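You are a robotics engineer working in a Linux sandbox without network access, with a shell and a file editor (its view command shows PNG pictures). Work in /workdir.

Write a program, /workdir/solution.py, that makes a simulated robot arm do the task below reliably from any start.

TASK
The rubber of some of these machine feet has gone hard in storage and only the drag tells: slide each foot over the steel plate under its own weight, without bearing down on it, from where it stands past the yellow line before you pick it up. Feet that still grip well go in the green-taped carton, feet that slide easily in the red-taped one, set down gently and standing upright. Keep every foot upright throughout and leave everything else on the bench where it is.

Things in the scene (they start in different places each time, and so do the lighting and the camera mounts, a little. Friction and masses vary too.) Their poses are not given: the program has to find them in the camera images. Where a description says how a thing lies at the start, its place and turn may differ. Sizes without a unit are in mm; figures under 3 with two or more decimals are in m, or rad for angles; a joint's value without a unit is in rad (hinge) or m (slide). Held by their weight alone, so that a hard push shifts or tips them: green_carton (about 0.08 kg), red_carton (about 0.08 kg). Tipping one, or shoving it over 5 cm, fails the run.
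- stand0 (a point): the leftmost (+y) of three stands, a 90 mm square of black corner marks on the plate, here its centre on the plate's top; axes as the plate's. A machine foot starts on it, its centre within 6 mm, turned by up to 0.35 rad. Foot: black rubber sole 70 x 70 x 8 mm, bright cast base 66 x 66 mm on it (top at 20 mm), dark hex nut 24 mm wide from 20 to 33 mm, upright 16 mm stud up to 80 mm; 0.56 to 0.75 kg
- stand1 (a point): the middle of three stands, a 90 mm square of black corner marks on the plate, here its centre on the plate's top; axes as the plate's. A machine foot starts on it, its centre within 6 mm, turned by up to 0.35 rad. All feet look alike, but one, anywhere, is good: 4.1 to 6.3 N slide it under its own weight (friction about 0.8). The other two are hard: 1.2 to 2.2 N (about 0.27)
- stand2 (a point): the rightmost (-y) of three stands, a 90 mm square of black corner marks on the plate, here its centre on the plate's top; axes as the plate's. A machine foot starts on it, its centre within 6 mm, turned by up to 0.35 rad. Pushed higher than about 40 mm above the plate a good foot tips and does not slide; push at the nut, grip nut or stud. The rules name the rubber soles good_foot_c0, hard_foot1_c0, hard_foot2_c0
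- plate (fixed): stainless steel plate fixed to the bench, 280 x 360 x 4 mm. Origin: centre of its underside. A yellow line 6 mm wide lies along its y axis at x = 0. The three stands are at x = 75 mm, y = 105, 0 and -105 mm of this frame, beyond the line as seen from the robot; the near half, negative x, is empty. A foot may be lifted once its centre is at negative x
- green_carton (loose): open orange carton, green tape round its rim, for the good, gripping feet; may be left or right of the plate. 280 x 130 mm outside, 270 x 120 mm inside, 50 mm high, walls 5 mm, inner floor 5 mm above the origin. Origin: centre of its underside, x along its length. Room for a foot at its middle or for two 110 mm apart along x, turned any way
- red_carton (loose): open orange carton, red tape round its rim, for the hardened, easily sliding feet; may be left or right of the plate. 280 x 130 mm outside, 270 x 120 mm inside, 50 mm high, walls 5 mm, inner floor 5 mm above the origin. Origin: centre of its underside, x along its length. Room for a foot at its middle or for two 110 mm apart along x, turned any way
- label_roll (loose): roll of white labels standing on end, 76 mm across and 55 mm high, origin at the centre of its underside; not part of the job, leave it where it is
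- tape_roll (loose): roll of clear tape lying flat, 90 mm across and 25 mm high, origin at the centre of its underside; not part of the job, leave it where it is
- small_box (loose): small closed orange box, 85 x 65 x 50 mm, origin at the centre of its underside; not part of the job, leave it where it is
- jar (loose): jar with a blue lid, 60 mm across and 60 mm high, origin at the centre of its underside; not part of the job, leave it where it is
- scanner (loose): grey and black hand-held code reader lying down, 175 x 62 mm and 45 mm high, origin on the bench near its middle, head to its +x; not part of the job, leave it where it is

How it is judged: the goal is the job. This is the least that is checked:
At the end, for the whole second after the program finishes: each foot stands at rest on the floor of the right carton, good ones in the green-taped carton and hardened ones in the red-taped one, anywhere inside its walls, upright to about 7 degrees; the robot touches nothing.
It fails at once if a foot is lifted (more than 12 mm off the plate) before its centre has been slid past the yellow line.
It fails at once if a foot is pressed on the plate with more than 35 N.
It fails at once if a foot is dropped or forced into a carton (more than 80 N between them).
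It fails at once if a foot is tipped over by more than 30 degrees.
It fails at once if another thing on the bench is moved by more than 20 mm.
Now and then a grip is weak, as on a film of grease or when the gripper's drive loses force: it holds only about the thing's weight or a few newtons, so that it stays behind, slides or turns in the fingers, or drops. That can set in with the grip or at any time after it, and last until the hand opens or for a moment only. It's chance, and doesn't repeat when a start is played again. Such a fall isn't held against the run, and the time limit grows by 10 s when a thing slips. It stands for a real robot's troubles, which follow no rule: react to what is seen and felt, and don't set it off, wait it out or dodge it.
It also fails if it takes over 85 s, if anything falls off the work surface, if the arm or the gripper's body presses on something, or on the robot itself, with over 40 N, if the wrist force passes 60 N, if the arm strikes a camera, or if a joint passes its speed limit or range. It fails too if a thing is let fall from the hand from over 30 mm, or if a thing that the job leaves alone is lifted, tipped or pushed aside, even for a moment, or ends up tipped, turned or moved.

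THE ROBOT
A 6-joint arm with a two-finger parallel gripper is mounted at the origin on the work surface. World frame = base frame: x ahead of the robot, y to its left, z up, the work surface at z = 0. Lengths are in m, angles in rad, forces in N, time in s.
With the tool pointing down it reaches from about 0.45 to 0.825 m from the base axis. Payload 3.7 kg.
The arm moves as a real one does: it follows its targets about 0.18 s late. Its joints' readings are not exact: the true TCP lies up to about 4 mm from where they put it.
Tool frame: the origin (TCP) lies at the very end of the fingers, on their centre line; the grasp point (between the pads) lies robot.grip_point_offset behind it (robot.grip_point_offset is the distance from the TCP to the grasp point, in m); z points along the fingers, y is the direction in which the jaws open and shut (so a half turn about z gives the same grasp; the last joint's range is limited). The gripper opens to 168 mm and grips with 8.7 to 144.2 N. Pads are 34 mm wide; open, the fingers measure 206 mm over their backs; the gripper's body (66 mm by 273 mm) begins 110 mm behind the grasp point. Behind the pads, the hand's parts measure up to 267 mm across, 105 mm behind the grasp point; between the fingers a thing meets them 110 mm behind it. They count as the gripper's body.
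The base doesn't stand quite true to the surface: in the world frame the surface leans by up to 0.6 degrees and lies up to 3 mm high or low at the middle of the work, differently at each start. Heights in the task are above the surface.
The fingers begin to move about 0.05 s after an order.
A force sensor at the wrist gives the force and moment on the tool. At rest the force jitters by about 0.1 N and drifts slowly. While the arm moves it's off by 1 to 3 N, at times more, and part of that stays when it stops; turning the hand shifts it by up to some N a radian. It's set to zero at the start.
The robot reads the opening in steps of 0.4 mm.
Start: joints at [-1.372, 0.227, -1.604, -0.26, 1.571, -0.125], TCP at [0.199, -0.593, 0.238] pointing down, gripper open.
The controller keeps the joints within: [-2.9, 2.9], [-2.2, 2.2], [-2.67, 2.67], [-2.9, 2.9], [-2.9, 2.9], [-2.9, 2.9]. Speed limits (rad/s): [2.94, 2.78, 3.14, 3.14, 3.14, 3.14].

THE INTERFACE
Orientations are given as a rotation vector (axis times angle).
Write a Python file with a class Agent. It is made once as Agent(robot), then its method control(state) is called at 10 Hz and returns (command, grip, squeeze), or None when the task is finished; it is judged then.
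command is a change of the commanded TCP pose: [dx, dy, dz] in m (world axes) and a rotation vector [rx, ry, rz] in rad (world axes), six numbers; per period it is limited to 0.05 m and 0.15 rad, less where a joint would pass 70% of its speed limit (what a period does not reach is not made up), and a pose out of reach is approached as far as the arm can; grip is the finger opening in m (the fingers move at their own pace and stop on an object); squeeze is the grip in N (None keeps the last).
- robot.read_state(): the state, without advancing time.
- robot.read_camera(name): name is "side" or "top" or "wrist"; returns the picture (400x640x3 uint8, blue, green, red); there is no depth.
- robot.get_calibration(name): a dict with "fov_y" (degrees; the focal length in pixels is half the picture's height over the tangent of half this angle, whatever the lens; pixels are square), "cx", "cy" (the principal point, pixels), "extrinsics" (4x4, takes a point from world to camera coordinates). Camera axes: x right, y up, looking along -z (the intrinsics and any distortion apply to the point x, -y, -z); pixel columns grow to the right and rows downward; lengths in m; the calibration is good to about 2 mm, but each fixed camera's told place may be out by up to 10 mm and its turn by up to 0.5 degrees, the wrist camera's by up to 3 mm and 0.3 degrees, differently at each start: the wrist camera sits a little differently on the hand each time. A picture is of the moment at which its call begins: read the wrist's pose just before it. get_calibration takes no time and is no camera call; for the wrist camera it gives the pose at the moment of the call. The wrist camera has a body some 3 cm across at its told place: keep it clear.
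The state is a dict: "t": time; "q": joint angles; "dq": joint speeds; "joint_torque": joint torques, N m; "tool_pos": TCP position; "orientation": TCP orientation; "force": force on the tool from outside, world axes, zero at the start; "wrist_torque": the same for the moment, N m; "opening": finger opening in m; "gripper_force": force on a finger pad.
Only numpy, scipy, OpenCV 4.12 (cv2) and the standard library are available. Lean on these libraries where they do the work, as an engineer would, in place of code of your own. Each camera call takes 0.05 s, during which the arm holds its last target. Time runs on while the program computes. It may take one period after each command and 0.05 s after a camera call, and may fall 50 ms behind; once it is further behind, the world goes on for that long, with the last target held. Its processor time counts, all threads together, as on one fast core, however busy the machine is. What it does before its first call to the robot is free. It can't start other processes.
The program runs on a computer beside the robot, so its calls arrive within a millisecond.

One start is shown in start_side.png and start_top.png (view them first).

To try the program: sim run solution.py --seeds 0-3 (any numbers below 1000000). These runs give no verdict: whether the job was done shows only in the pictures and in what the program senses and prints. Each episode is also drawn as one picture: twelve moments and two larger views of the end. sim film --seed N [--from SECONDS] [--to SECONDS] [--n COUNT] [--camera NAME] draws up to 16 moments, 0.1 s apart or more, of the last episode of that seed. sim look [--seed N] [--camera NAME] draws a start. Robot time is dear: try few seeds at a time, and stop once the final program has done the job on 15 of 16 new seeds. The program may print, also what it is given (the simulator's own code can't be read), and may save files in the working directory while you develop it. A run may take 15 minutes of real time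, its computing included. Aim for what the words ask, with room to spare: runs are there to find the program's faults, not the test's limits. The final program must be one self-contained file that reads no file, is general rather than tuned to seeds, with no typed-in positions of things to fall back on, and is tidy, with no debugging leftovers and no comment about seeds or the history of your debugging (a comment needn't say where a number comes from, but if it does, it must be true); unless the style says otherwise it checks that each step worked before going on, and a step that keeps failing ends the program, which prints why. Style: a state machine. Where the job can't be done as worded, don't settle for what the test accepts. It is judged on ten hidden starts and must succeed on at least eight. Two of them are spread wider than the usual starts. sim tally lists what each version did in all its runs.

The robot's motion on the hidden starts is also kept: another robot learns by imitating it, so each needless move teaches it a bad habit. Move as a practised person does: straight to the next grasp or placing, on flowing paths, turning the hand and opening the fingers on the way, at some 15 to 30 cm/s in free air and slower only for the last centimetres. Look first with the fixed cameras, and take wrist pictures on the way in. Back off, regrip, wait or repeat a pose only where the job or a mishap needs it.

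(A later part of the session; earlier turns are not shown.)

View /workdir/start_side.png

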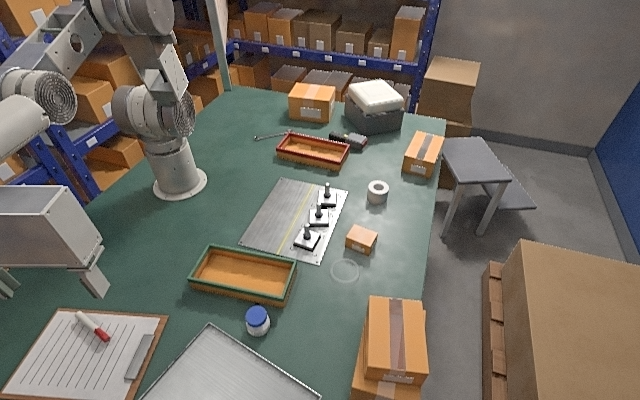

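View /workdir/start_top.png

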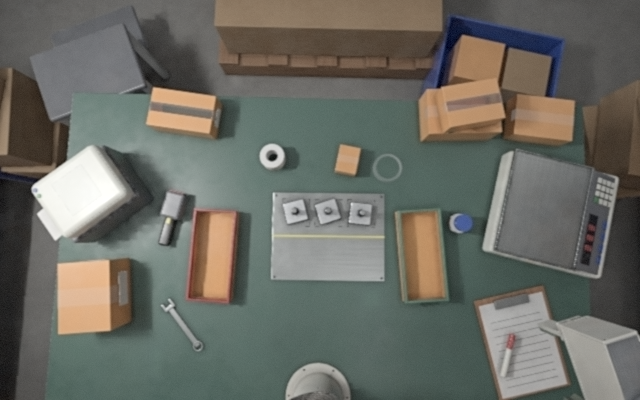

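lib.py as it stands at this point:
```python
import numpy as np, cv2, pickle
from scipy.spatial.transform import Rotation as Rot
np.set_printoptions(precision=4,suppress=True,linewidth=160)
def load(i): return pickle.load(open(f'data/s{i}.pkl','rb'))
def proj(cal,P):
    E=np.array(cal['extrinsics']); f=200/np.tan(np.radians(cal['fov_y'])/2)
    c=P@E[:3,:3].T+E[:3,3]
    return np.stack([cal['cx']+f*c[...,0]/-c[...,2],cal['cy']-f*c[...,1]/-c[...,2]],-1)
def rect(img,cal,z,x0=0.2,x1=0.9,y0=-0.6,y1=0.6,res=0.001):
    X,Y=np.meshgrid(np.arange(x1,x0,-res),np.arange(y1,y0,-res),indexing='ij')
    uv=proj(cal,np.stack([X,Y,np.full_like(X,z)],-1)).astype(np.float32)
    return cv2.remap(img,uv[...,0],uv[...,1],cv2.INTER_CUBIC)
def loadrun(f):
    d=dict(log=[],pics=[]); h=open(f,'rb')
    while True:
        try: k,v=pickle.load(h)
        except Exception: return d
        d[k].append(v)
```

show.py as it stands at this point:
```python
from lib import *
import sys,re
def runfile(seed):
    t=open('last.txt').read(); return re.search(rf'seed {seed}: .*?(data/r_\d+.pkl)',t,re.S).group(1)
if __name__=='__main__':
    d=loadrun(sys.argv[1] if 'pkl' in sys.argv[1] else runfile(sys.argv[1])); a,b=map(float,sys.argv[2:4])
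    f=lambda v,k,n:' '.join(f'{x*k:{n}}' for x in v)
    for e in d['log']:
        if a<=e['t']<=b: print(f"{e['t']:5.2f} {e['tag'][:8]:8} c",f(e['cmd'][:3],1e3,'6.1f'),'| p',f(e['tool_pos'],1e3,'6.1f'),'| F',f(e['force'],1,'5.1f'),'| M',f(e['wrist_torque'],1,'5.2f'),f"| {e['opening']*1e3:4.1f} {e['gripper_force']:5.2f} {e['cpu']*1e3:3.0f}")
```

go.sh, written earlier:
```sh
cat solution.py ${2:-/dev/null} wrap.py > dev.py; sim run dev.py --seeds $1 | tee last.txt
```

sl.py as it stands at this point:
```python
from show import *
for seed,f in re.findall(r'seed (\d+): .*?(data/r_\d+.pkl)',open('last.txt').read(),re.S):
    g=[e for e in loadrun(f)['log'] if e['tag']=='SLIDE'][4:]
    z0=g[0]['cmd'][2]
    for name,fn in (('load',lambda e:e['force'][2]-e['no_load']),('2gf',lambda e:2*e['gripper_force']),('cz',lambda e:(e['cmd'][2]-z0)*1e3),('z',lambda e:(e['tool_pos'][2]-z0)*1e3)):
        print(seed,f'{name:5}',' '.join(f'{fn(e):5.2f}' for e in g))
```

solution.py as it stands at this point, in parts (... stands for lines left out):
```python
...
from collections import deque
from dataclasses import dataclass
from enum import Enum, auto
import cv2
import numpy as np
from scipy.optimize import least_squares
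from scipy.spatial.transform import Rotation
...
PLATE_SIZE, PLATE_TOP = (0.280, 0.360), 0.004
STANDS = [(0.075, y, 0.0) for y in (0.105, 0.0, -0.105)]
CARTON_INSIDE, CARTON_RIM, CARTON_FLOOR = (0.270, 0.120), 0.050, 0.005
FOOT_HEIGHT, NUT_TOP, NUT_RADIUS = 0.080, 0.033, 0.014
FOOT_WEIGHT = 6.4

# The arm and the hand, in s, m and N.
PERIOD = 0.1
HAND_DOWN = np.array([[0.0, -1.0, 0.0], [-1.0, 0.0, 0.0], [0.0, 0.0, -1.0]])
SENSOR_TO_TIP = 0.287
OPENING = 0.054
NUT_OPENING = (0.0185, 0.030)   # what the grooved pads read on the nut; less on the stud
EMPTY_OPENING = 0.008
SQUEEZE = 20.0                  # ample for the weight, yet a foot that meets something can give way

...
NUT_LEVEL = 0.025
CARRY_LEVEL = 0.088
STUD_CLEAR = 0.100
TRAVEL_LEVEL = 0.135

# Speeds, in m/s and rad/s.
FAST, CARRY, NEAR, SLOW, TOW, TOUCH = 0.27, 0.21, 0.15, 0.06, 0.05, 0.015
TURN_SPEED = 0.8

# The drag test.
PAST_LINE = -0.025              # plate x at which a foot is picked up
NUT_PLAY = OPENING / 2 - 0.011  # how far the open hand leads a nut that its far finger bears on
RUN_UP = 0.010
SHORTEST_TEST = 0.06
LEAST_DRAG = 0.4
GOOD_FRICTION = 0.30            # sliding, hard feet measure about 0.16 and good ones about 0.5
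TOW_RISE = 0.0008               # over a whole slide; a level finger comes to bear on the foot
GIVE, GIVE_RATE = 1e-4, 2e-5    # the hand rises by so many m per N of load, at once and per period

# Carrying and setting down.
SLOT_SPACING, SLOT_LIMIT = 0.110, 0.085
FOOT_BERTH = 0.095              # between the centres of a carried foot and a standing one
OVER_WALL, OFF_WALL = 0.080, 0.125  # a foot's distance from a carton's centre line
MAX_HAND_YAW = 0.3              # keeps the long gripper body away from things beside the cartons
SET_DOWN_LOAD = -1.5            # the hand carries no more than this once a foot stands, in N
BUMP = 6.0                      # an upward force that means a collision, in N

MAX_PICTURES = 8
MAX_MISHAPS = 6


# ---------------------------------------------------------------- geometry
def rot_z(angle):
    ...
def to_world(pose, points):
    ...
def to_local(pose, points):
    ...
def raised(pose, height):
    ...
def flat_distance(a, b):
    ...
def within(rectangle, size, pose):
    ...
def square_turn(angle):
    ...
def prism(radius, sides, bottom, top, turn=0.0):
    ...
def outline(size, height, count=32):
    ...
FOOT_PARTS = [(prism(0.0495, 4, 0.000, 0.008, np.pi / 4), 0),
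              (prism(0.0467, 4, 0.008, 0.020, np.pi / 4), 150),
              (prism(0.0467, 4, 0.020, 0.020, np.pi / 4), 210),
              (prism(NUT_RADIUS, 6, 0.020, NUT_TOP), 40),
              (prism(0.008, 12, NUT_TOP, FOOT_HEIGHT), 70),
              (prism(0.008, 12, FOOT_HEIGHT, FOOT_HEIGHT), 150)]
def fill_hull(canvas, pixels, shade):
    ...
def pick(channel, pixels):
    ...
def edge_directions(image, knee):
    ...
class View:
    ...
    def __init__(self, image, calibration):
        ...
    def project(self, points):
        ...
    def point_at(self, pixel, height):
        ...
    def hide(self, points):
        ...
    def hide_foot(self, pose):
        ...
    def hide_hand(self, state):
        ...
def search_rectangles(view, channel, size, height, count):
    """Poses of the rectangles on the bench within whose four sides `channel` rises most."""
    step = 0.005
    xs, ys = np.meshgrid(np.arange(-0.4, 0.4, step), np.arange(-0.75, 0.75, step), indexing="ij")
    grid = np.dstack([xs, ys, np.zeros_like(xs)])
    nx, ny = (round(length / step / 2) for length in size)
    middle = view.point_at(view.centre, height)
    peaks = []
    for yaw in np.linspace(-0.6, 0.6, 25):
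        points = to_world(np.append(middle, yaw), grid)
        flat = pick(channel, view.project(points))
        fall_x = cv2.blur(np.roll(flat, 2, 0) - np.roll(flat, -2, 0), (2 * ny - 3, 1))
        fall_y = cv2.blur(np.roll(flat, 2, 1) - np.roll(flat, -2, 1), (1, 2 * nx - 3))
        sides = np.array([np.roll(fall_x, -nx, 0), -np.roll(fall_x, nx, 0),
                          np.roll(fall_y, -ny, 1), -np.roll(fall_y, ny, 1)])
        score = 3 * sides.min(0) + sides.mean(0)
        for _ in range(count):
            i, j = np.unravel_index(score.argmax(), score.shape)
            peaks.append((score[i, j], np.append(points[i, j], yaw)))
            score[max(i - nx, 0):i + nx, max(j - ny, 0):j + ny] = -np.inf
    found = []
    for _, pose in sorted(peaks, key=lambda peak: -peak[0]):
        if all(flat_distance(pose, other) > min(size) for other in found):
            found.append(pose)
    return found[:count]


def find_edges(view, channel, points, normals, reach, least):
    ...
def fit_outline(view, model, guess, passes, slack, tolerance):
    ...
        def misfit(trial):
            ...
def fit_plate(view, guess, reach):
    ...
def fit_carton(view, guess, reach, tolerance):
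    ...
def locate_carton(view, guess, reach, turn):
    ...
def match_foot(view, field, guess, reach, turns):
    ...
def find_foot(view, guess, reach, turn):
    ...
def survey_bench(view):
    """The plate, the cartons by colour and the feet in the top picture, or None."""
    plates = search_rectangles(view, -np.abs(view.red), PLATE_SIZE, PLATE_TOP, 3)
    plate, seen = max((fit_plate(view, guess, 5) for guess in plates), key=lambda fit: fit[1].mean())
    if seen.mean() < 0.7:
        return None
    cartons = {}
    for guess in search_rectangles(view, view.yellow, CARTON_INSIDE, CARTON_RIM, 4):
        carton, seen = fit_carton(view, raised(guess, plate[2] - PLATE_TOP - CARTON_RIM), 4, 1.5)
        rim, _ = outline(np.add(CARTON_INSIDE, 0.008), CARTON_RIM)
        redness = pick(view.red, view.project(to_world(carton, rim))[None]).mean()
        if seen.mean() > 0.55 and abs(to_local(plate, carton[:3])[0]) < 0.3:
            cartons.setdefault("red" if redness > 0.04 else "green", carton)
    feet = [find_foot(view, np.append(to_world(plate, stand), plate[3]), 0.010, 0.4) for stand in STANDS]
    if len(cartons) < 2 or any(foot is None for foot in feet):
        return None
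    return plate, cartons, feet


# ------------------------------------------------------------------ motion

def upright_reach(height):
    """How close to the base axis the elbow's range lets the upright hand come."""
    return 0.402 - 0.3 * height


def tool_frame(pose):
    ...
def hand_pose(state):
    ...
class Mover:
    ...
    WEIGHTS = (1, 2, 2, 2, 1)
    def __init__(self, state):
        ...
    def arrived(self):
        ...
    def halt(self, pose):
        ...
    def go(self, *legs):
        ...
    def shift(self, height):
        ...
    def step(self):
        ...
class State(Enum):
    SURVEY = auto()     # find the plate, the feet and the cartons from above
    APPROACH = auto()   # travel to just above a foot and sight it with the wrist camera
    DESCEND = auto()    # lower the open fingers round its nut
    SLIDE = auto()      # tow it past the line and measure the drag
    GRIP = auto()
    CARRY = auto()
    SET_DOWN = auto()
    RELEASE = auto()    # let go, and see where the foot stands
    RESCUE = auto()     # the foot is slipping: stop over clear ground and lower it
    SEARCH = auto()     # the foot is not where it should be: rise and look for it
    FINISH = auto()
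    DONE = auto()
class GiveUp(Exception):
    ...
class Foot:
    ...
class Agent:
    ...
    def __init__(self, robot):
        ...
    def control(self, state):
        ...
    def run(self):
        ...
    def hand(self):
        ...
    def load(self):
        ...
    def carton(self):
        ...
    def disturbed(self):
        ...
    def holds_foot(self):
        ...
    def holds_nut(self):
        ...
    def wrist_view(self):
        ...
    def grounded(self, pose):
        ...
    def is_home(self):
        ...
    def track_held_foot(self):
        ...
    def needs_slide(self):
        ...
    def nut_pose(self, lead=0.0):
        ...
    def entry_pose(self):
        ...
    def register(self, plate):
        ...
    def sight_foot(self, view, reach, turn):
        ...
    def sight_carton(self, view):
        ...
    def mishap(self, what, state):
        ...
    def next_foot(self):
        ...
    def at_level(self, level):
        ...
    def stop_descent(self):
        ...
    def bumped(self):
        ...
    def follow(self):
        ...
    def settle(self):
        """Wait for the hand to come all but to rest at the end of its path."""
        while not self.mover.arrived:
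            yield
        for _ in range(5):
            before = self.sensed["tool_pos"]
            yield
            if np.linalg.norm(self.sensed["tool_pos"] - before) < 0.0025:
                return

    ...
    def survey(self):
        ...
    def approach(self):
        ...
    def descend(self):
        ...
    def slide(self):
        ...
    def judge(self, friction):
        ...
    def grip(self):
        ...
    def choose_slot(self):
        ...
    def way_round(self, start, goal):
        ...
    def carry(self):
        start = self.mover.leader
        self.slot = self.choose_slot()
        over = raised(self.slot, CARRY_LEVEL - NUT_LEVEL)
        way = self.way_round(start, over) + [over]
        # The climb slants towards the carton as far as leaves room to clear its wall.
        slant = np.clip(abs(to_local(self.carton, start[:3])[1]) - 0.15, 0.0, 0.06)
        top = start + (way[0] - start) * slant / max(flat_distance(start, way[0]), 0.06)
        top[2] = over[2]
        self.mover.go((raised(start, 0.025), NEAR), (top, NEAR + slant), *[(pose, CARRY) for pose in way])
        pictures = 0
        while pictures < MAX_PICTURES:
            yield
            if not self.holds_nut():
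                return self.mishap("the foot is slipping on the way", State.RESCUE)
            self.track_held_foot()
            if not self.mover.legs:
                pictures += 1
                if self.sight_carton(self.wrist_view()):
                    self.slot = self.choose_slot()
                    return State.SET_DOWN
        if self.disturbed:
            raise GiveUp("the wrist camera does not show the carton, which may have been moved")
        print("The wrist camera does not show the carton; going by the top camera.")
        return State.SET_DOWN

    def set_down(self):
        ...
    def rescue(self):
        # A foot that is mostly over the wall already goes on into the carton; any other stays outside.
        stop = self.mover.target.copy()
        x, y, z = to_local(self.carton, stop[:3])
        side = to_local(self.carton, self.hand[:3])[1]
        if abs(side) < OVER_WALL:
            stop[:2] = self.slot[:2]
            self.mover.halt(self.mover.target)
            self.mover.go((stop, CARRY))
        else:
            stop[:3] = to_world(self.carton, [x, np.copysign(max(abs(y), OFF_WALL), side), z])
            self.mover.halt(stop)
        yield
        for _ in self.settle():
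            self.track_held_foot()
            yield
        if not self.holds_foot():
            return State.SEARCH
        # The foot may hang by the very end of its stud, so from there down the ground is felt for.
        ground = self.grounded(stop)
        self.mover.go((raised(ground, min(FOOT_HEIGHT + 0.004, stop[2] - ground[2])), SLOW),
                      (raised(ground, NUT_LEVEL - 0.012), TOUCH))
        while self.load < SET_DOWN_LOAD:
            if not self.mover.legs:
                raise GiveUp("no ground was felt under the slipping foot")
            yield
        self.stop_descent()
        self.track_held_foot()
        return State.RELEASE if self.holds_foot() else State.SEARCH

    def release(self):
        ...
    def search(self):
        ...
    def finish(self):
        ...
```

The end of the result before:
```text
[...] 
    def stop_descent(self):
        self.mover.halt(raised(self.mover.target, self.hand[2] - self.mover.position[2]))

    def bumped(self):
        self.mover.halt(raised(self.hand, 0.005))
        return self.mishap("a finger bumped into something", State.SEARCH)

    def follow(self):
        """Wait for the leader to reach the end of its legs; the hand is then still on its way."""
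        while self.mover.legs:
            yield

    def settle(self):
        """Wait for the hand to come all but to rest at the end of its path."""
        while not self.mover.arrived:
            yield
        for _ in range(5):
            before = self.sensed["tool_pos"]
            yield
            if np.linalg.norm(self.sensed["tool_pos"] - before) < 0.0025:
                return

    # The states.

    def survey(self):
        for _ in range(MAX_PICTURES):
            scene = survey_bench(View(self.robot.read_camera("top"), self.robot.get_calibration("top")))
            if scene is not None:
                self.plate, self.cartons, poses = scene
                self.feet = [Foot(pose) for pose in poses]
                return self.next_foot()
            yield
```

```bash
cd /workdir; python3 - <<'E'
s=open('solution.py').read()
s=s.replace("np.arange(-0.4, 0.4, step)","np.arange(-0.6, 0.45, step)").replace("np.linspace(-0.6, 0.6, 25)","np.linspace(-0.5, 0.5, 21)")
a=s.index("    cartons = {}\n"); b=s.index("# ------------------------------------------------------------------ motion")
s=s[:a]+'''    bench = plate[2] - PLATE_TOP
    fits = [fit_carton(view, raised(guess, bench - guess[2]), 4, 1.5)
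            for guess in search_rectangles(view, view.yellow, CARTON_INSIDE, CARTON_RIM, 4)]
    cartons = [pose for pose, seen in fits if seen.mean() > 0.55][:2]
    tape, _ = outline(np.add(CARTON_INSIDE, 0.008), CARTON_RIM)
    redness = [pick(view.red, view.project(to_world(pose, tape))[None]).mean() for pose in cartons]
    feet = [find_foot(view, np.append(to_world(plate, stand), plate[3]), 0.010, 0.4) for stand in STANDS]
    if len(cartons) < 2 or np.ptp(redness) < 0.03 or any(foot is None for foot in feet):
        return None
    return plate, {"green": cartons[np.argmin(redness)], "red": cartons[np.argmax(redness)]}, feet


'''+s[b:]
s=s.replace("- before) < 0.0025:","- before) < 0.001:").replace("for _ in range(5):\n            before","for _ in range(6):\n            before")
s=s.replace('''        self.mover.go((raised(start, 0.025), NEAR), (top, NEAR + slant), *[(pose, CARRY) for pose in way])''','''        climb = [(raised(start, 0.025), NEAR), (top, np.interp(slant, [0.0, 0.06], [NEAR, CARRY]))]
        self.mover.go(*climb, *[(pose, CARRY) for pose in way])''')
s=s.replace("        if abs(side) < OVER_WALL:","        if within(self.carton, (CARTON_INSIDE[0], 2 * OVER_WALL), self.hand):")
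s=s.replace("HAND_DOWN = np.array([[0.0, -1.0, 0.0], [-1.0, 0.0, 0.0], [0.0, 0.0, -1.0]])","HAND_DOWN = np.array([[0.0, -1.0, 0.0], [-1.0, 0.0, 0.0], [0.0, 0.0, -1.0]])  # at zero yaw")
s=s.replace("# The drag test.","# The drag test, in m and N.").replace("# Carrying and setting down.","# Carrying and setting down, in m, rad and N.").replace(" once a foot stands, in N"," once a foot stands").replace("means a collision, in N","means a collision")
open('solution.py','w').write(s)
E
python3 - <<'E'
from lib import *
import solution as S,time
bad=0;T=[]
for i in range(40):
    t=time.process_time(); r=S.survey_bench(S.View(*load(i)['top'])); T.append(time.process_time()-t)
    if r is None: print(i,'FAIL'); continue
    p,c,f=r
    if not (0.4<p[0]<0.64 and all(0.3<k[0]<0.6 and 0.2<abs(k[1])<0.43 for k in c.values())): print(i,p,c)
print(max(T))
# synthetic wide starts: shift and turn the whole scene by changing the extrinsics
for dx,dy,a in [(-.1,0,0),(.08,0,0),(0,0,.2),(0,0,-.2)]:
  n=0
  for i in range(0,40,4):
    im,c=load(i)['top']; r0=S.survey_bench(S.View(im,c)); v=S.View(im,c)
    G=np.eye(4); G[:3,:3]=S.rot_z(a); G[:3,3]=np.array([.5+dx,dy,0])-S.rot_z(a)@[.5,0,0]
    src=np.array([[.2,-.5,0],[.2,.5,0],[.9,.5,0],[.9,-.5,0]]); dst=src@G[:3,:3].T+G[:3,3]
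    H=cv2.getPerspectiveTransform(v.project(src).astype(np.float32),v.project(dst).astype(np.float32))
    r=S.survey_bench(S.View(cv2.warpPerspective(im,H,(640,400),flags=cv2.INTER_CUBIC,borderMode=cv2.BORDER_REPLICATE),c))
    n+= r is not None and all(np.linalg.norm((G[:3,:3]@r0[1][k][:3]+G[:3,3]-r[1][k][:3])[:2])<0.012 for k in r[1])
  print(dx,dy,a,n,'of 10')
E
cat > summ.py <<'E'
from show import *
import itertools,glob,os
t=open('last.txt').read(); ims=[]
for seed,f in re.findall(r'seed (\d+): .*?(data/r_\d+.pkl)',t,re.S):
    L=loadrun(f)['log']; o=seed+' '
    for k in ('DESCEND','SLIDE','GRIP','CARRY','SET_DOWN','RELEASE'):
        o+=f"{k[:4]} {max(e['force'][2]-e['no_load'] for e in L if e['tag']==k):.1f}  "
    sd=[len(list(g)) for k,g in itertools.groupby(L,lambda e:e['tag']) if k=='SET_DOWN']
    q=np.array([e['q'] for e in L])
    print(o,'setdown ticks',sd,'q3',q[:,2].min().round(2),'q6',q[:,5].max().round(2),'cpu',round(max(e['cpu'] for e in L[1:]),2),'pics',len(loadrun(f)['pics']))
    p=re.search(rf'seed {seed} drawn, picture: (\S+)',t)
    if p:
        im=cv2.imread(p.group(1))[675:]; cv2.putText(im,seed,(610,50),0,1.3,(0,255,255),3); ims.append(cv2.resize(im,None,fx=.8,fy=.8))
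ims+=[ims[0]*0]*(len(ims)%2)
cv2.imwrite('m.png',np.vstack([np.hstack(ims[i:i+2]) for i in range(0,len(ims),2)]))
E
sh go.sh 100-107 | grep -v "data/r\|printed\|drawn"; python3 summ.py
```

View /workdir/m.png

```text
0.29671752399999995
-0.1 0 0 10 of 10
0.08 0 0 10 of 10
0 0 0.2 10 of 10
0 0 -0.2 10 of 10
seed 100: ran (31.13 s, 0.28 s of it while the program computed)
  peaks (forces smoothed over 0.04 s; joint_speed as a share of its limit): {'wrist_N': 20.14, 'joint_speed': 0.26}
    Drag 4.3 N with +1.0 N of finger load, friction 0.58: green carton
    Drag 1.3 N with +0.9 N of finger load, friction 0.18: red carton
    Drag 0.8 N with +0.7 N of finger load, friction 0.11: red carton
    All three feet stand in their cartons.
seed 101: ran (37.77 s, 0.27 s of it while the program computed)
  peaks (forces smoothed over 0.04 s; joint_speed as a share of its limit): {'wrist_N': 15.8, 'joint_speed': 0.19}
    Drag 0.9 N with -0.5 N of finger load, friction 0.15: red carton
    7.0 s: the foot is slipping on the way
    9.6 s: the foot is slipping on the way
    Drag 0.7 N with -0.4 N of finger load, friction 0.12: red carton
    Drag 2.7 N with -0.9 N of finger load, friction 0.49: green carton
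    All three feet stand in their cartons.
seed 102: ran (31.72 s, 0.27 s of it while the program computed)
  peaks (forces smoothed over 0.04 s; joint_speed as a share of its limit): {'wrist_N': 12.99, 'joint_speed': 0.24}
    Drag 1.1 N with +1.0 N of finger load, friction 0.15: red carton
    Drag 4.0 N with +0.4 N of finger load, friction 0.58: green carton
    Drag 0.9 N with +0.0 N of finger load, friction 0.13: red carton
    All three feet stand in their cartons.
seed 103: ran (30.43 s, 0.28 s of it while the program computed)
  peaks (forces smoothed over 0.04 s; joint_speed as a share of its limit): {'wrist_N': 23.82, 'joint_speed': 0.32}
    Drag 0.8 N with +0.0 N of finger load, friction 0.13: red carton
    Drag 2.7 N with -0.5 N of finger load, friction 0.45: green carton
    Drag 0.9 N with -0.5 N of finger load, friction 0.15: red carton
    All three feet stand in their cartons.
seed 104: ran (29.42 s, 0.28 s of it while the program computed)
  peaks (forces smoothed over 0.04 s; joint_speed as a share of its limit): {'wrist_N': 16.79, 'joint_speed': 0.23}
    Drag 1.1 N with +0.7 N of finger load, friction 0.15: red carton
    Drag 0.9 N with +0.1 N of finger load, friction 0.13: red carton
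    Drag 3.4 N with +1.2 N of finger load, friction 0.44: green carton
    All three feet stand in their cartons.
seed 105: ran (28.42 s, 0.27 s of it while the program computed)
  peaks (forces smoothed over 0.04 s; joint_speed as a share of its limit): {'wrist_N': 18.64, 'joint_speed': 0.23}
    Drag 4.4 N with +2.0 N of finger load, friction 0.52: green carton
    Drag 1.3 N with +0.8 N of finger load, friction 0.18: red carton
    Drag 0.8 N with +0.4 N of finger load, friction 0.12: red carton
    All three feet stand in their cartons.
seed 106: ran (31.26 s, 0.36 s of it while the program computed)
  peaks (forces smoothed over 0.04 s; joint_speed as a share of its limit): {'wrist_N': 16.39, 'joint_speed': 0.23}
    Drag 0.7 N with -0.0 N of finger load, friction 0.11: red carton
    Drag 2.9 N with -0.8 N of finger load, friction 0.52: green carton
    Drag 0.8 N with -0.3 N of finger load, friction 0.13: red carton
    28.7 s: the foot is not seen standing between the fingers
    All three feet stand in their cartons.
seed 107: ran (29.87 s, 0.28 s of it while the program computed)
  peaks (forces smoothed over 0.04 s; joint_speed as a share of its limit): {'wrist_N': 17.47, 'joint_speed': 0.31}
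    Drag 0.8 N with -0.0 N of finger load, friction 0.12: red carton
    Drag 1.1 N with +0.2 N of finger load, friction 0.17: red carton
    Drag 3.8 N with +1.2 N of finger load, friction 0.50: green carton
    All three feet stand in their cartons.
8 run
100 DESC 1.7  SLID 2.1  GRIP 3.5  CARR 2.1  SET_ -4.3  RELE 14.2   setdown ticks [14, 14, 14] q3 -2.5 q6 1.84 cpu 0.08 pics 13
101 DESC 2.7  SLID 1.0  GRIP 3.2  CARR 4.3  SET_ -4.1  RELE 12.2   setdown ticks [16, 17, 14] q3 -2.0 q6 2.0 cpu 0.08 pics 18
102 DESC 1.8  SLID 2.0  GRIP 1.5  CARR 1.8  SET_ -4.6  RELE 9.4   setdown ticks [13, 15, 13] q3 -2.31 q6 2.21 cpu 0.07 pics 13
103 DESC 1.6  SLID 1.2  GRIP 1.2  CARR 1.4  SET_ -3.2  RELE 20.9   setdown ticks [14, 15, 14] q3 -2.65 q6 2.31 cpu 0.08 pics 13
104 DESC 1.2  SLID 2.2  GRIP 1.7  CARR 2.0  SET_ -3.3  RELE 13.2   setdown ticks [15, 16, 13] q3 -2.5 q6 2.03 cpu 0.08 pics 13
105 DESC 1.3  SLID 3.5  GRIP 2.2  CARR 1.6  SET_ -4.9  RELE 15.2   setdown ticks [14, 14, 15] q3 -2.42 q6 1.88 cpu 0.08 pics 13
106 DESC 1.1  SLID 2.0  GRIP 0.8  CARR 1.5  SET_ -3.4  RELE 12.6   setdown ticks [13, 15, 13] q3 -2.52 q6 2.05 cpu 0.18 pics 14
107 DESC 2.0  SLID 2.4  GRIP 2.4  CARR 2.0  SET_ -4.1  RELE 13.4   setdown ticks [15, 15, 14] q3 -2.62 q6 2.37 cpu 0.08 pics 14
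```

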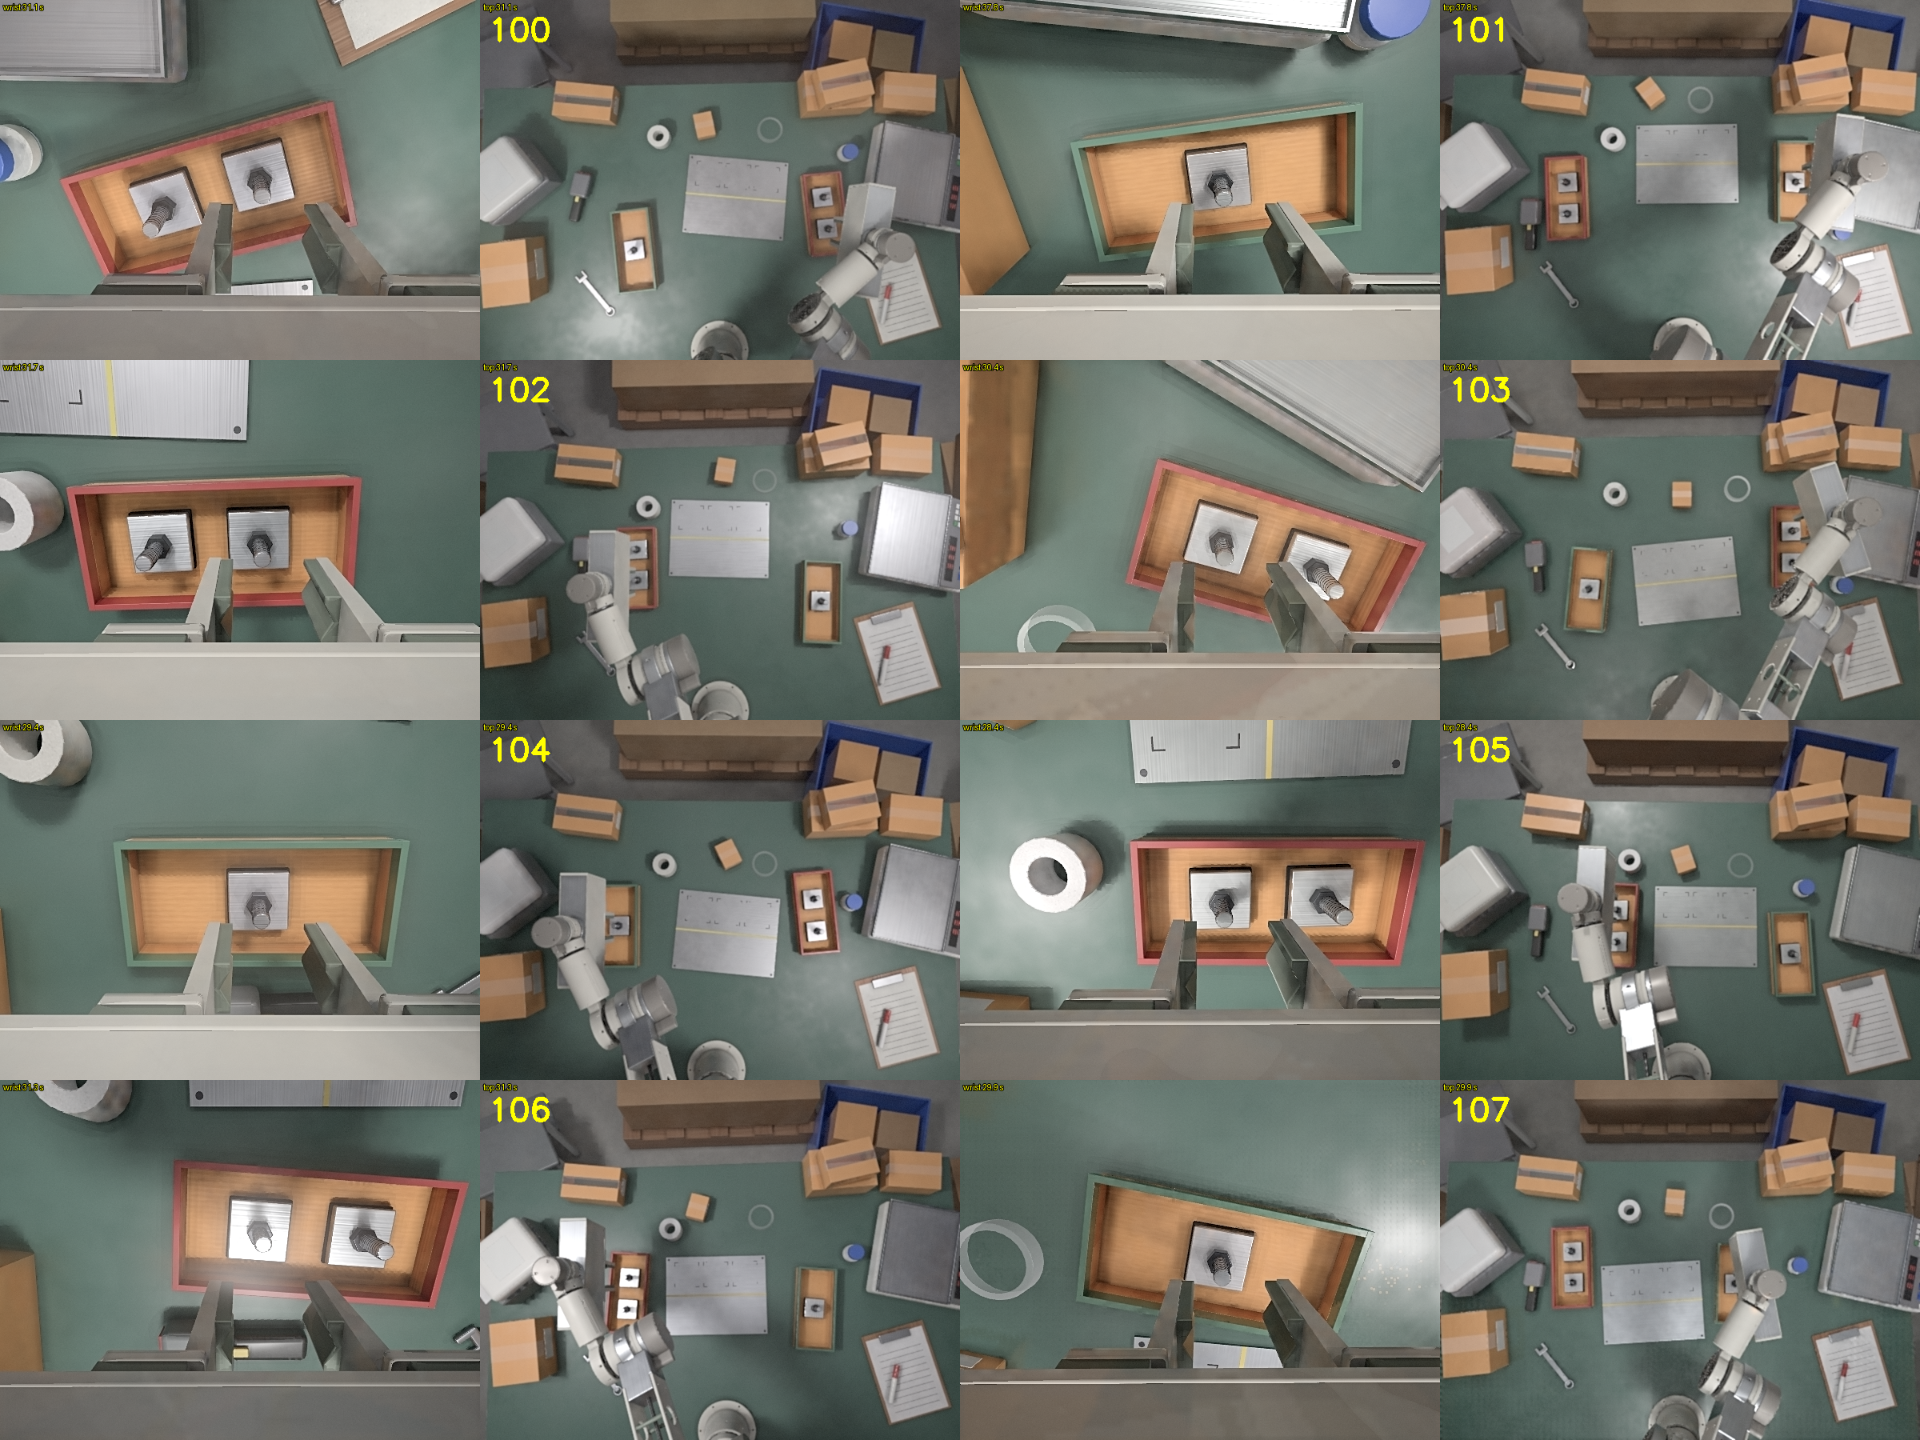

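```bash
cd /workdir; python3 show.py 101 6.2 12.5 | cut -c1-135; python3 - <<'E'
from show import *
import solution as S
ims=[]
def score(v,g,reach,turn):
    field = S.edge_directions(np.log(v.bright), 0.06) * v.free[..., None]
    _, pose = S.match_foot(v, field, g, reach, np.arange(-turn, turn + 0.01, 0.1))
    return S.match_foot(v, field, pose, 0.004, np.linspace(-0.06, 0.06, 5))
for seed in range(100,108):
  o=[]
  for n,im,c,st,tag,fp in loadrun(runfile(seed))['pics']:
    if tag in('RELEASE','APPROACH','GRIP'):
        v=S.View(im,c); v.hide_hand(st); s,p=score(v,fp,0.025,0.4)
        s2,_=score(v,fp+[0.06,-0.06,0,0],0.02,0.4)
        o.append(f'{tag[0]}{s:.2f}/{s2:.2f}')
        if s<0.6: ims.append(cv2.resize(im[110:340,220:480],None,fx=1.8,fy=1.8))
    elif n=='wrist': o.append(tag)
  print(seed,*o)
cv2.imwrite('m.png',np.hstack(ims))
E
```

View /workdir/m.png

```text
 6.27 GRIP     c  603.3 -106.9   26.8 | p  605.0 -107.3   27.5 | F   0.9   0.7  -0.9 | M  0.02 -0.30  0.02 | 50.5  0.60  71
 6.42 GRIP     c  603.3 -106.9   26.8 | p  603.8 -107.3   27.4 | F   1.5  -0.0  -0.3 | M  0.00 -0.24  0.01 | 29.5  0.45   0
 6.52 GRIP     c  603.3 -106.9   26.8 | p  603.6 -107.4   27.3 | F   1.5   0.4   0.2 | M  0.08 -0.25  0.02 | 22.8 20.00   1
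 6.62 CARRY    c  603.3 -106.9   28.6 | p  603.5 -107.4   27.3 | F   1.7   0.2   0.7 | M  0.01 -0.28  0.03 | 22.8 20.00   0
 6.72 CARRY    c  603.2 -106.1   34.1 | p  603.5 -107.4   27.4 | F   1.1   0.2  -1.8 | M  0.00 -0.15  0.02 | 22.8 18.30   1
 6.82 CARRY    c  602.8 -102.5   42.7 | p  603.0 -107.2   28.0 | F   1.4   0.3  -2.0 | M -0.01 -0.20  0.02 | 22.8 18.15   0
 6.92 CARRY    c  602.0  -94.4   54.2 | p  602.2 -106.9   30.8 | F   0.9  -0.6  -2.0 | M -0.08 -0.17  0.00 | 22.1 18.07   0
 7.02 RESCUE   c  602.0  -94.4   54.2 | p  601.7 -105.4   37.4 | F   0.7  -0.2  -2.8 | M -0.25 -0.14 -0.01 | 15.3 18.15   0
 7.12 RESCUE   c  602.0  -94.4   54.2 | p  602.3 -100.5   47.5 | F  -0.8  -0.0  -1.0 | M -0.10  0.16 -0.01 | 15.3 18.15   0
 7.22 RESCUE   c  602.0  -94.4   54.2 | p  603.8  -96.6   55.3 | F  -0.1   0.9   0.3 | M -0.02  0.05 -0.02 | 15.3 18.15   0
 7.32 RESCUE   c  602.0  -94.4   54.2 | p  603.5  -95.3   56.2 | F   0.9   0.4   1.8 | M -0.06 -0.34 -0.01 | 15.3 18.15   0
 7.42 RESCUE   c  602.0  -94.4   54.2 | p  602.8  -95.0   55.4 | F   0.8   0.2   1.5 | M -0.02 -0.33  0.02 | 15.3 18.15   0
 7.52 RELEASE  c  602.0  -94.4   54.9 | p  602.4  -94.9   54.9 | F   1.1   0.7   1.3 | M -0.01 -0.36  0.00 | 15.3 18.15   0
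 7.62 RELEASE  c  602.0  -94.4   54.9 | p  602.1  -94.8   54.6 | F  -0.6   0.6  -0.1 | M  0.02  0.03 -0.02 | 19.1  0.00   0
 7.72 RELEASE  c  602.0  -94.4   54.9 | p  601.8  -94.7   54.3 | F   0.0   0.8  -0.3 | M  0.01  0.03  0.00 | 32.5  0.00   0
 7.82 DESCEND  c  602.1  -95.3   53.3 | p  601.6  -94.6   54.3 | F   0.3   0.6  -0.1 | M -0.01  0.02  0.00 | 47.5  0.00  69
 7.97 DESCEND  c  602.3  -97.2   49.0 | p  601.8  -94.7   54.8 | F   0.1   0.6   0.3 | M -0.02  0.01  0.01 | 53.9  0.00   0
 8.07 DESCEND  c  602.5  -99.4   42.9 | p  602.2  -95.0   54.8 | F   0.1   0.8   0.6 | M  0.02  0.04  0.01 | 53.9  0.00   0
 8.17 DESCEND  c  602.7 -101.5   35.9 | p  603.0  -96.4   53.0 | F   0.6   0.4   1.2 | M  0.01  0.03  0.00 | 53.9  0.00   0
 8.27 DESCEND  c  602.8 -102.8   30.4 | p  603.2  -98.5   47.8 | F   0.7   0.4  -0.2 | M -0.01  0.01  0.01 | 53.9  0.00   0
 8.37 DESCEND  c  602.9 -103.0   27.6 | p  602.7 -100.6   40.7 | F   1.7  -0.0  -0.5 | M -0.01  0.04  0.01 | 53.9  0.00   0
 8.47 DESCEND  c  602.9 -103.0   26.4 | p  602.3 -102.1   33.9 | F   0.1   0.4  -0.9 | M -0.05  0.02 -0.01 | 53.9  0.00   0
 8.57 DESCEND  c  602.9 -103.0   26.3 | p  602.1 -103.0   29.5 | F   0.0   0.6  -0.2 | M -0.04  0.04  0.02 | 53.9  0.00   0
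 8.67 DESCEND  c  602.9 -103.0   26.3 | p  602.5 -103.2   27.6 | F  -0.0   0.1  -0.6 | M -0.01  0.01 -0.01 | 53.9  0.00   0
 8.77 GRIP     c  602.9 -103.0   26.3 | p  602.9 -103.4   27.4 | F  -0.2   0.1   0.1 | M -0.00  0.00 -0.01 | 53.9  0.00   0
 8.87 GRIP     c  602.9 -103.0   26.3 | p  603.2 -103.5   27.5 | F   0.0   0.2   0.0 | M -0.00  0.01  0.00 | 50.5  0.00  68
 9.02 GRIP     c  602.9 -103.0   26.3 | p  603.2 -103.4   27.3 | F   0.2   0.3   0.3 | M -0.01  0.02 -0.00 | 29.5  0.00   1
 9.12 GRIP     c  602.9 -103.0   26.3 | p  603.2 -103.5   27.2 | F  -1.1   1.1   3.5 | M  0.13  0.43 -0.01 | 22.8 20.00   0
 9.22 CARRY    c  602.9 -103.0   28.1 | p  603.2 -103.5   27.2 | F  -1.7   1.2   4.2 | M  0.14  0.50 -0.01 | 22.8 20.00   0
 9.32 CARRY    c  602.8 -102.3   33.6 | p  603.2 -103.5   27.1 | F   0.4   1.0   0.9 | M  0.10 -0.09 -0.00 | 22.8 20.00   0
 9.42 CARRY    c  602.4  -98.7   42.2 | p  602.7 -103.3   27.1 | F   1.1   0.1  -1.4 | M -0.10 -0.27 -0.02 | 22.8 20.00   0
 9.52 CARRY    c  601.6  -90.6   53.7 | p  601.3 -102.9   29.3 | F   0.2  -0.2  -3.3 | M -0.07 -0.18 -0.01 | 22.4 19.96   0
 9.62 RESCUE   c  601.6  -90.6   53.7 | p  601.0 -101.2   36.2 | F  -0.5  -1.6  -2.7 | M -0.25 -0.01  0.00 | 15.3 20.00   0
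 9.72 RESCUE   c  601.6  -90.6   53.7 | p  601.8  -96.4   46.7 | F  -0.6   1.1  -0.9 | M -0.09  0.14 -0.01 | 15.3 20.00   0
 9.82 RESCUE   c  601.6  -90.6   53.7 | p  603.3  -92.7   54.7 | F  -0.0   0.3   1.5 | M -0.03  0.04 -0.01 | 15.3 20.00   0
 9.92 RESCUE   c  601.6  -90.6   53.7 | p  602.9  -91.4   55.6 | F   1.7   0.2   2.6 | M -0.00 -0.35  0.02 | 15.3 20.00   1
10.02 RELEASE  c  601.6  -90.6   54.9 | p  602.3  -91.2   54.9 | F   1.3  -0.1   1.9 | M -0.02 -0.35  0.01 | 15.3 20.00   0
10.12 RELEASE  c  601.6  -90.6   54.9 | p  601.7  -91.0   54.2 | F   0.0   0.1  -0.3 | M  0.01  0.04  0.00 | 18.7  0.00   0
10.22 RELEASE  c  601.6  -90.6   54.9 | p  601.1  -90.8   53.8 | F   0.3   0.0  -0.1 | M -0.01  0.03  0.01 | 32.5  0.00   0
10.32 DESCEND  c  601.6  -91.4   53.1 | p  601.0  -90.8   53.9 | F   0.5   0.5  -0.0 | M -0.01  0.03  0.02 | 47.5  0.00  67
10.47 DESCEND  c  601.7  -93.0   48.7 | p  601.4  -90.9   54.8 | F   0.2  -0.2   0.7 | M -0.01  0.01  0.00 | 53.9  0.00   0
10.57 DESCEND  c  601.7  -94.8   42.7 | p  601.8  -91.2   54.8 | F   0.1   0.6   0.4 | M  0.03  0.04 -0.01 | 53.9  0.00   0
10.67 DESCEND  c  601.8  -96.5   35.7 | p  602.9  -92.5   53.1 | F   0.5   0.7  -0.1 | M  0.03  0.03  0.00 | 53.9  0.00   1
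10.77 DESCEND  c  601.8  -97.6   30.2 | p  603.1  -94.3   48.0 | F   1.2  -0.4   0.4 | M  0.00  0.01  0.02 | 53.9  0.00   0
10.87 DESCEND  c  601.8  -97.7   27.5 | p  602.3  -95.9   40.7 | F   0.3  -0.2  -0.0 | M -0.03  0.03  0.01 | 53.9  0.00   0
10.97 DESCEND  c  601.8  -97.7   26.4 | p  601.5  -97.2   33.9 | F   0.2   0.4  -0.7 | M -0.03  0.02  0.00 | 53.9  0.00   1
11.07 DESCEND  c  601.8  -97.7   26.3 | p  601.3  -97.8   29.4 | F   0.2  -0.1  -0.7 | M -0.02  0.03 -0.00 | 53.9  0.00   0
11.17 DESCEND  c  601.8  -97.7   26.3 | p  601.5  -98.0   27.6 | F   0.0   0.1   0.0 | M -0.01  0.02 -0.00 | 53.9  0.00   0
11.27 GRIP     c  601.8  -97.7   26.3 | p  602.0  -98.1   27.4 | F  -0.4   0.3   0.1 | M  0.00 -0.00 -0.01 | 53.9  0.00   0
11.37 GRIP     c  601.8  -97.7   26.3 | p  602.2  -98.2   27.5 | F  -0.3   0.6   0.2 | M -0.02  0.01 -0.01 | 50.5  0.00  65
11.52 GRIP     c  601.8  -97.7   26.3 | p  602.2  -98.2   27.3 | F  -0.4   0.3   0.2 | M -0.00  0.01 -0.02 | 29.5  0.00   0
11.62 GRIP     c  601.8  -97.7   26.3 | p  602.2  -98.2   27.2 | F  -1.9   0.3   3.5 | M  0.09  0.49 -0.02 | 22.8 20.00   0
11.72 CARRY    c  601.8  -97.7   28.1 | p  602.2  -98.2   27.2 | F  -2.1   0.5   4.1 | M  0.09  0.49 -0.02 | 22.8 20.00   0
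11.82 CARRY    c  601.8  -97.0   33.6 | p  602.2  -98.2   27.2 | F  -2.0   0.5   4.6 | M  0.09  0.50 -0.02 | 22.8 20.00   0
11.92 CARRY    c  601.4  -93.4   42.2 | p  601.7  -98.0   27.2 | F   0.8  -0.2  -0.6 | M -0.11 -0.30  0.00 | 22.8 20.00   0
12.02 CARRY    c  600.6  -85.3   53.7 | p  599.9  -97.5   28.9 | F  -0.3   0.2  -7.3 | M -0.06  0.05 -0.01 | 22.8 19.99   0
12.12 CARRY    c  599.3  -72.9   66.2 | p  599.6  -95.8   35.7 | F  -0.2  -1.0  -6.8 | M -0.17  0.00 -0.00 | 22.8 19.99   0
12.22 CARRY    c  597.7  -56.5   76.6 | p  600.0  -90.4   46.6 | F  -0.4  -0.8  -6.2 | M -0.19  0.02 -0.00 | 22.8 19.99   0
12.32 CARRY    c  595.8  -37.8   84.0 | p  600.6  -80.8   59.7 | F   1.2  -1.2  -5.6 | M -0.17 -0.05 -0.01 | 22.8 19.99   0
12.42 CARRY    c  593.8  -18.2   88.5 | p  600.1  -67.1   71.7 | F  -0.1   0.3  -6.2 | M -0.14 -0.01 -0.01 | 22.8 19.99   0
100 A0.77/0.10 G0.65/0.23 CARRY R0.67/0.12 A0.66/0.16 G0.64/0.21 CARRY R0.71/0.15 A0.74/0.07 G0.73/0.09 CARRY R0.73/0.08
101 A0.79/0.15 G0.67/0.23 R0.67/0.25 G0.63/0.23 R0.66/0.24 G0.65/0.21 CARRY R0.70/0.17 A0.74/0.23 G0.67/0.11 CARRY CARRY R0.70/0.16 A0.75/0.14 G0.68/0.12 CARRY R0.64/0.09
102 A0.71/0.17 G0.74/0.21 CARRY R0.76/0.22 A0.71/0.18 G0.71/0.22 CARRY R0.68/0.15 A0.79/0.11 G0.69/0.08 CARRY R0.71/0.24
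103 A0.79/0.18 G0.69/0.05 CARRY R0.68/0.07 A0.76/0.06 G0.69/0.09 CARRY R0.63/0.20 A0.71/0.16 G0.68/0.10 CARRY R0.72/0.20
104 A0.80/0.14 G0.69/0.23 CARRY R0.64/0.15 A0.71/0.08 G0.66/0.08 CARRY R0.64/0.15 A0.67/0.12 G0.65/0.11 CARRY R0.68/0.15
105 A0.84/0.17 G0.72/0.33 CARRY R0.73/0.09 A0.84/0.08 G0.71/0.10 CARRY R0.76/0.14 A0.69/0.11 G0.72/0.08 CARRY R0.71/0.19
106 A0.62/0.14 G0.63/0.22 CARRY R0.58/0.14 A0.64/0.20 G0.59/0.11 CARRY R0.66/0.16 A0.57/0.08 G0.59/0.10 CARRY R0.47/0.14 SEARCH
107 A0.83/0.15 G0.72/0.08 CARRY CARRY R0.70/0.18 A0.72/0.23 G0.67/0.14 CARRY R0.69/0.10 A0.73/0.14 G0.70/0.09 CARRY R0.75/0.10
```

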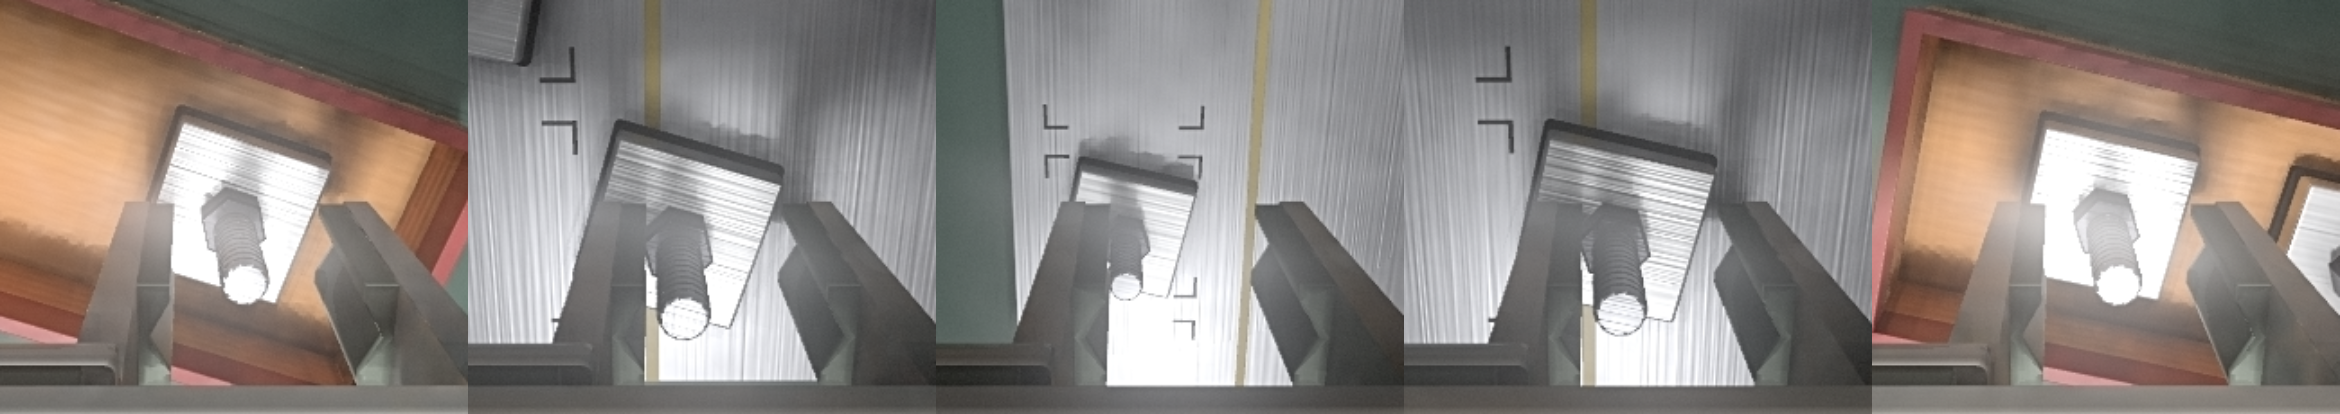

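```bash
cd /workdir; python3 - <<'E'
from show import *
import solution as S
def score(v,g,reach,turn,k):
    field = S.edge_directions(np.log(v.bright), k) * v.free[..., None]
    _, pose = S.match_foot(v, field, g, reach, np.arange(-turn, turn + 0.01, 0.1))
    return S.match_foot(v, field, pose, 0.004, np.linspace(-0.06, 0.06, 5))
P=[p for seed in range(100,108) for p in loadrun(runfile(seed))['pics'] if p[4] in('RELEASE','APPROACH','GRIP')]
for k in (0.06,0.035,0.02):
    a=[];b=[]
    for n,im,c,st,tag,fp in P:
        v=S.View(im,c); v.hide_hand(st); s,p=score(v,fp,0.025,0.4,k); a.append(s)
        if tag!='APPROACH' and len(a)%2:
            v.hide_foot(p); b.append(score(v,fp+[-0.06,-0.03,0,0],0.03,0.8,k)[0] if tag=='GRIP' else score(v,fp+[0,-0.03,0,0],0.03,0.8,k)[0])
    print(k,np.sort(a)[:5],np.sort(b)[-5:])
E
```

```text
0.06 [0.4729 0.5695 0.5784 0.5918 0.5935] [0.3648 0.3908 0.3999 0.4085 0.421 ]
0.035 [0.5769 0.6397 0.6558 0.6585 0.6701] [0.448  0.4867 0.4949 0.4953 0.5144]
0.02 [0.661  0.6793 0.6893 0.694  0.6942] [0.5008 0.5316 0.5605 0.5732 0.5891]
```

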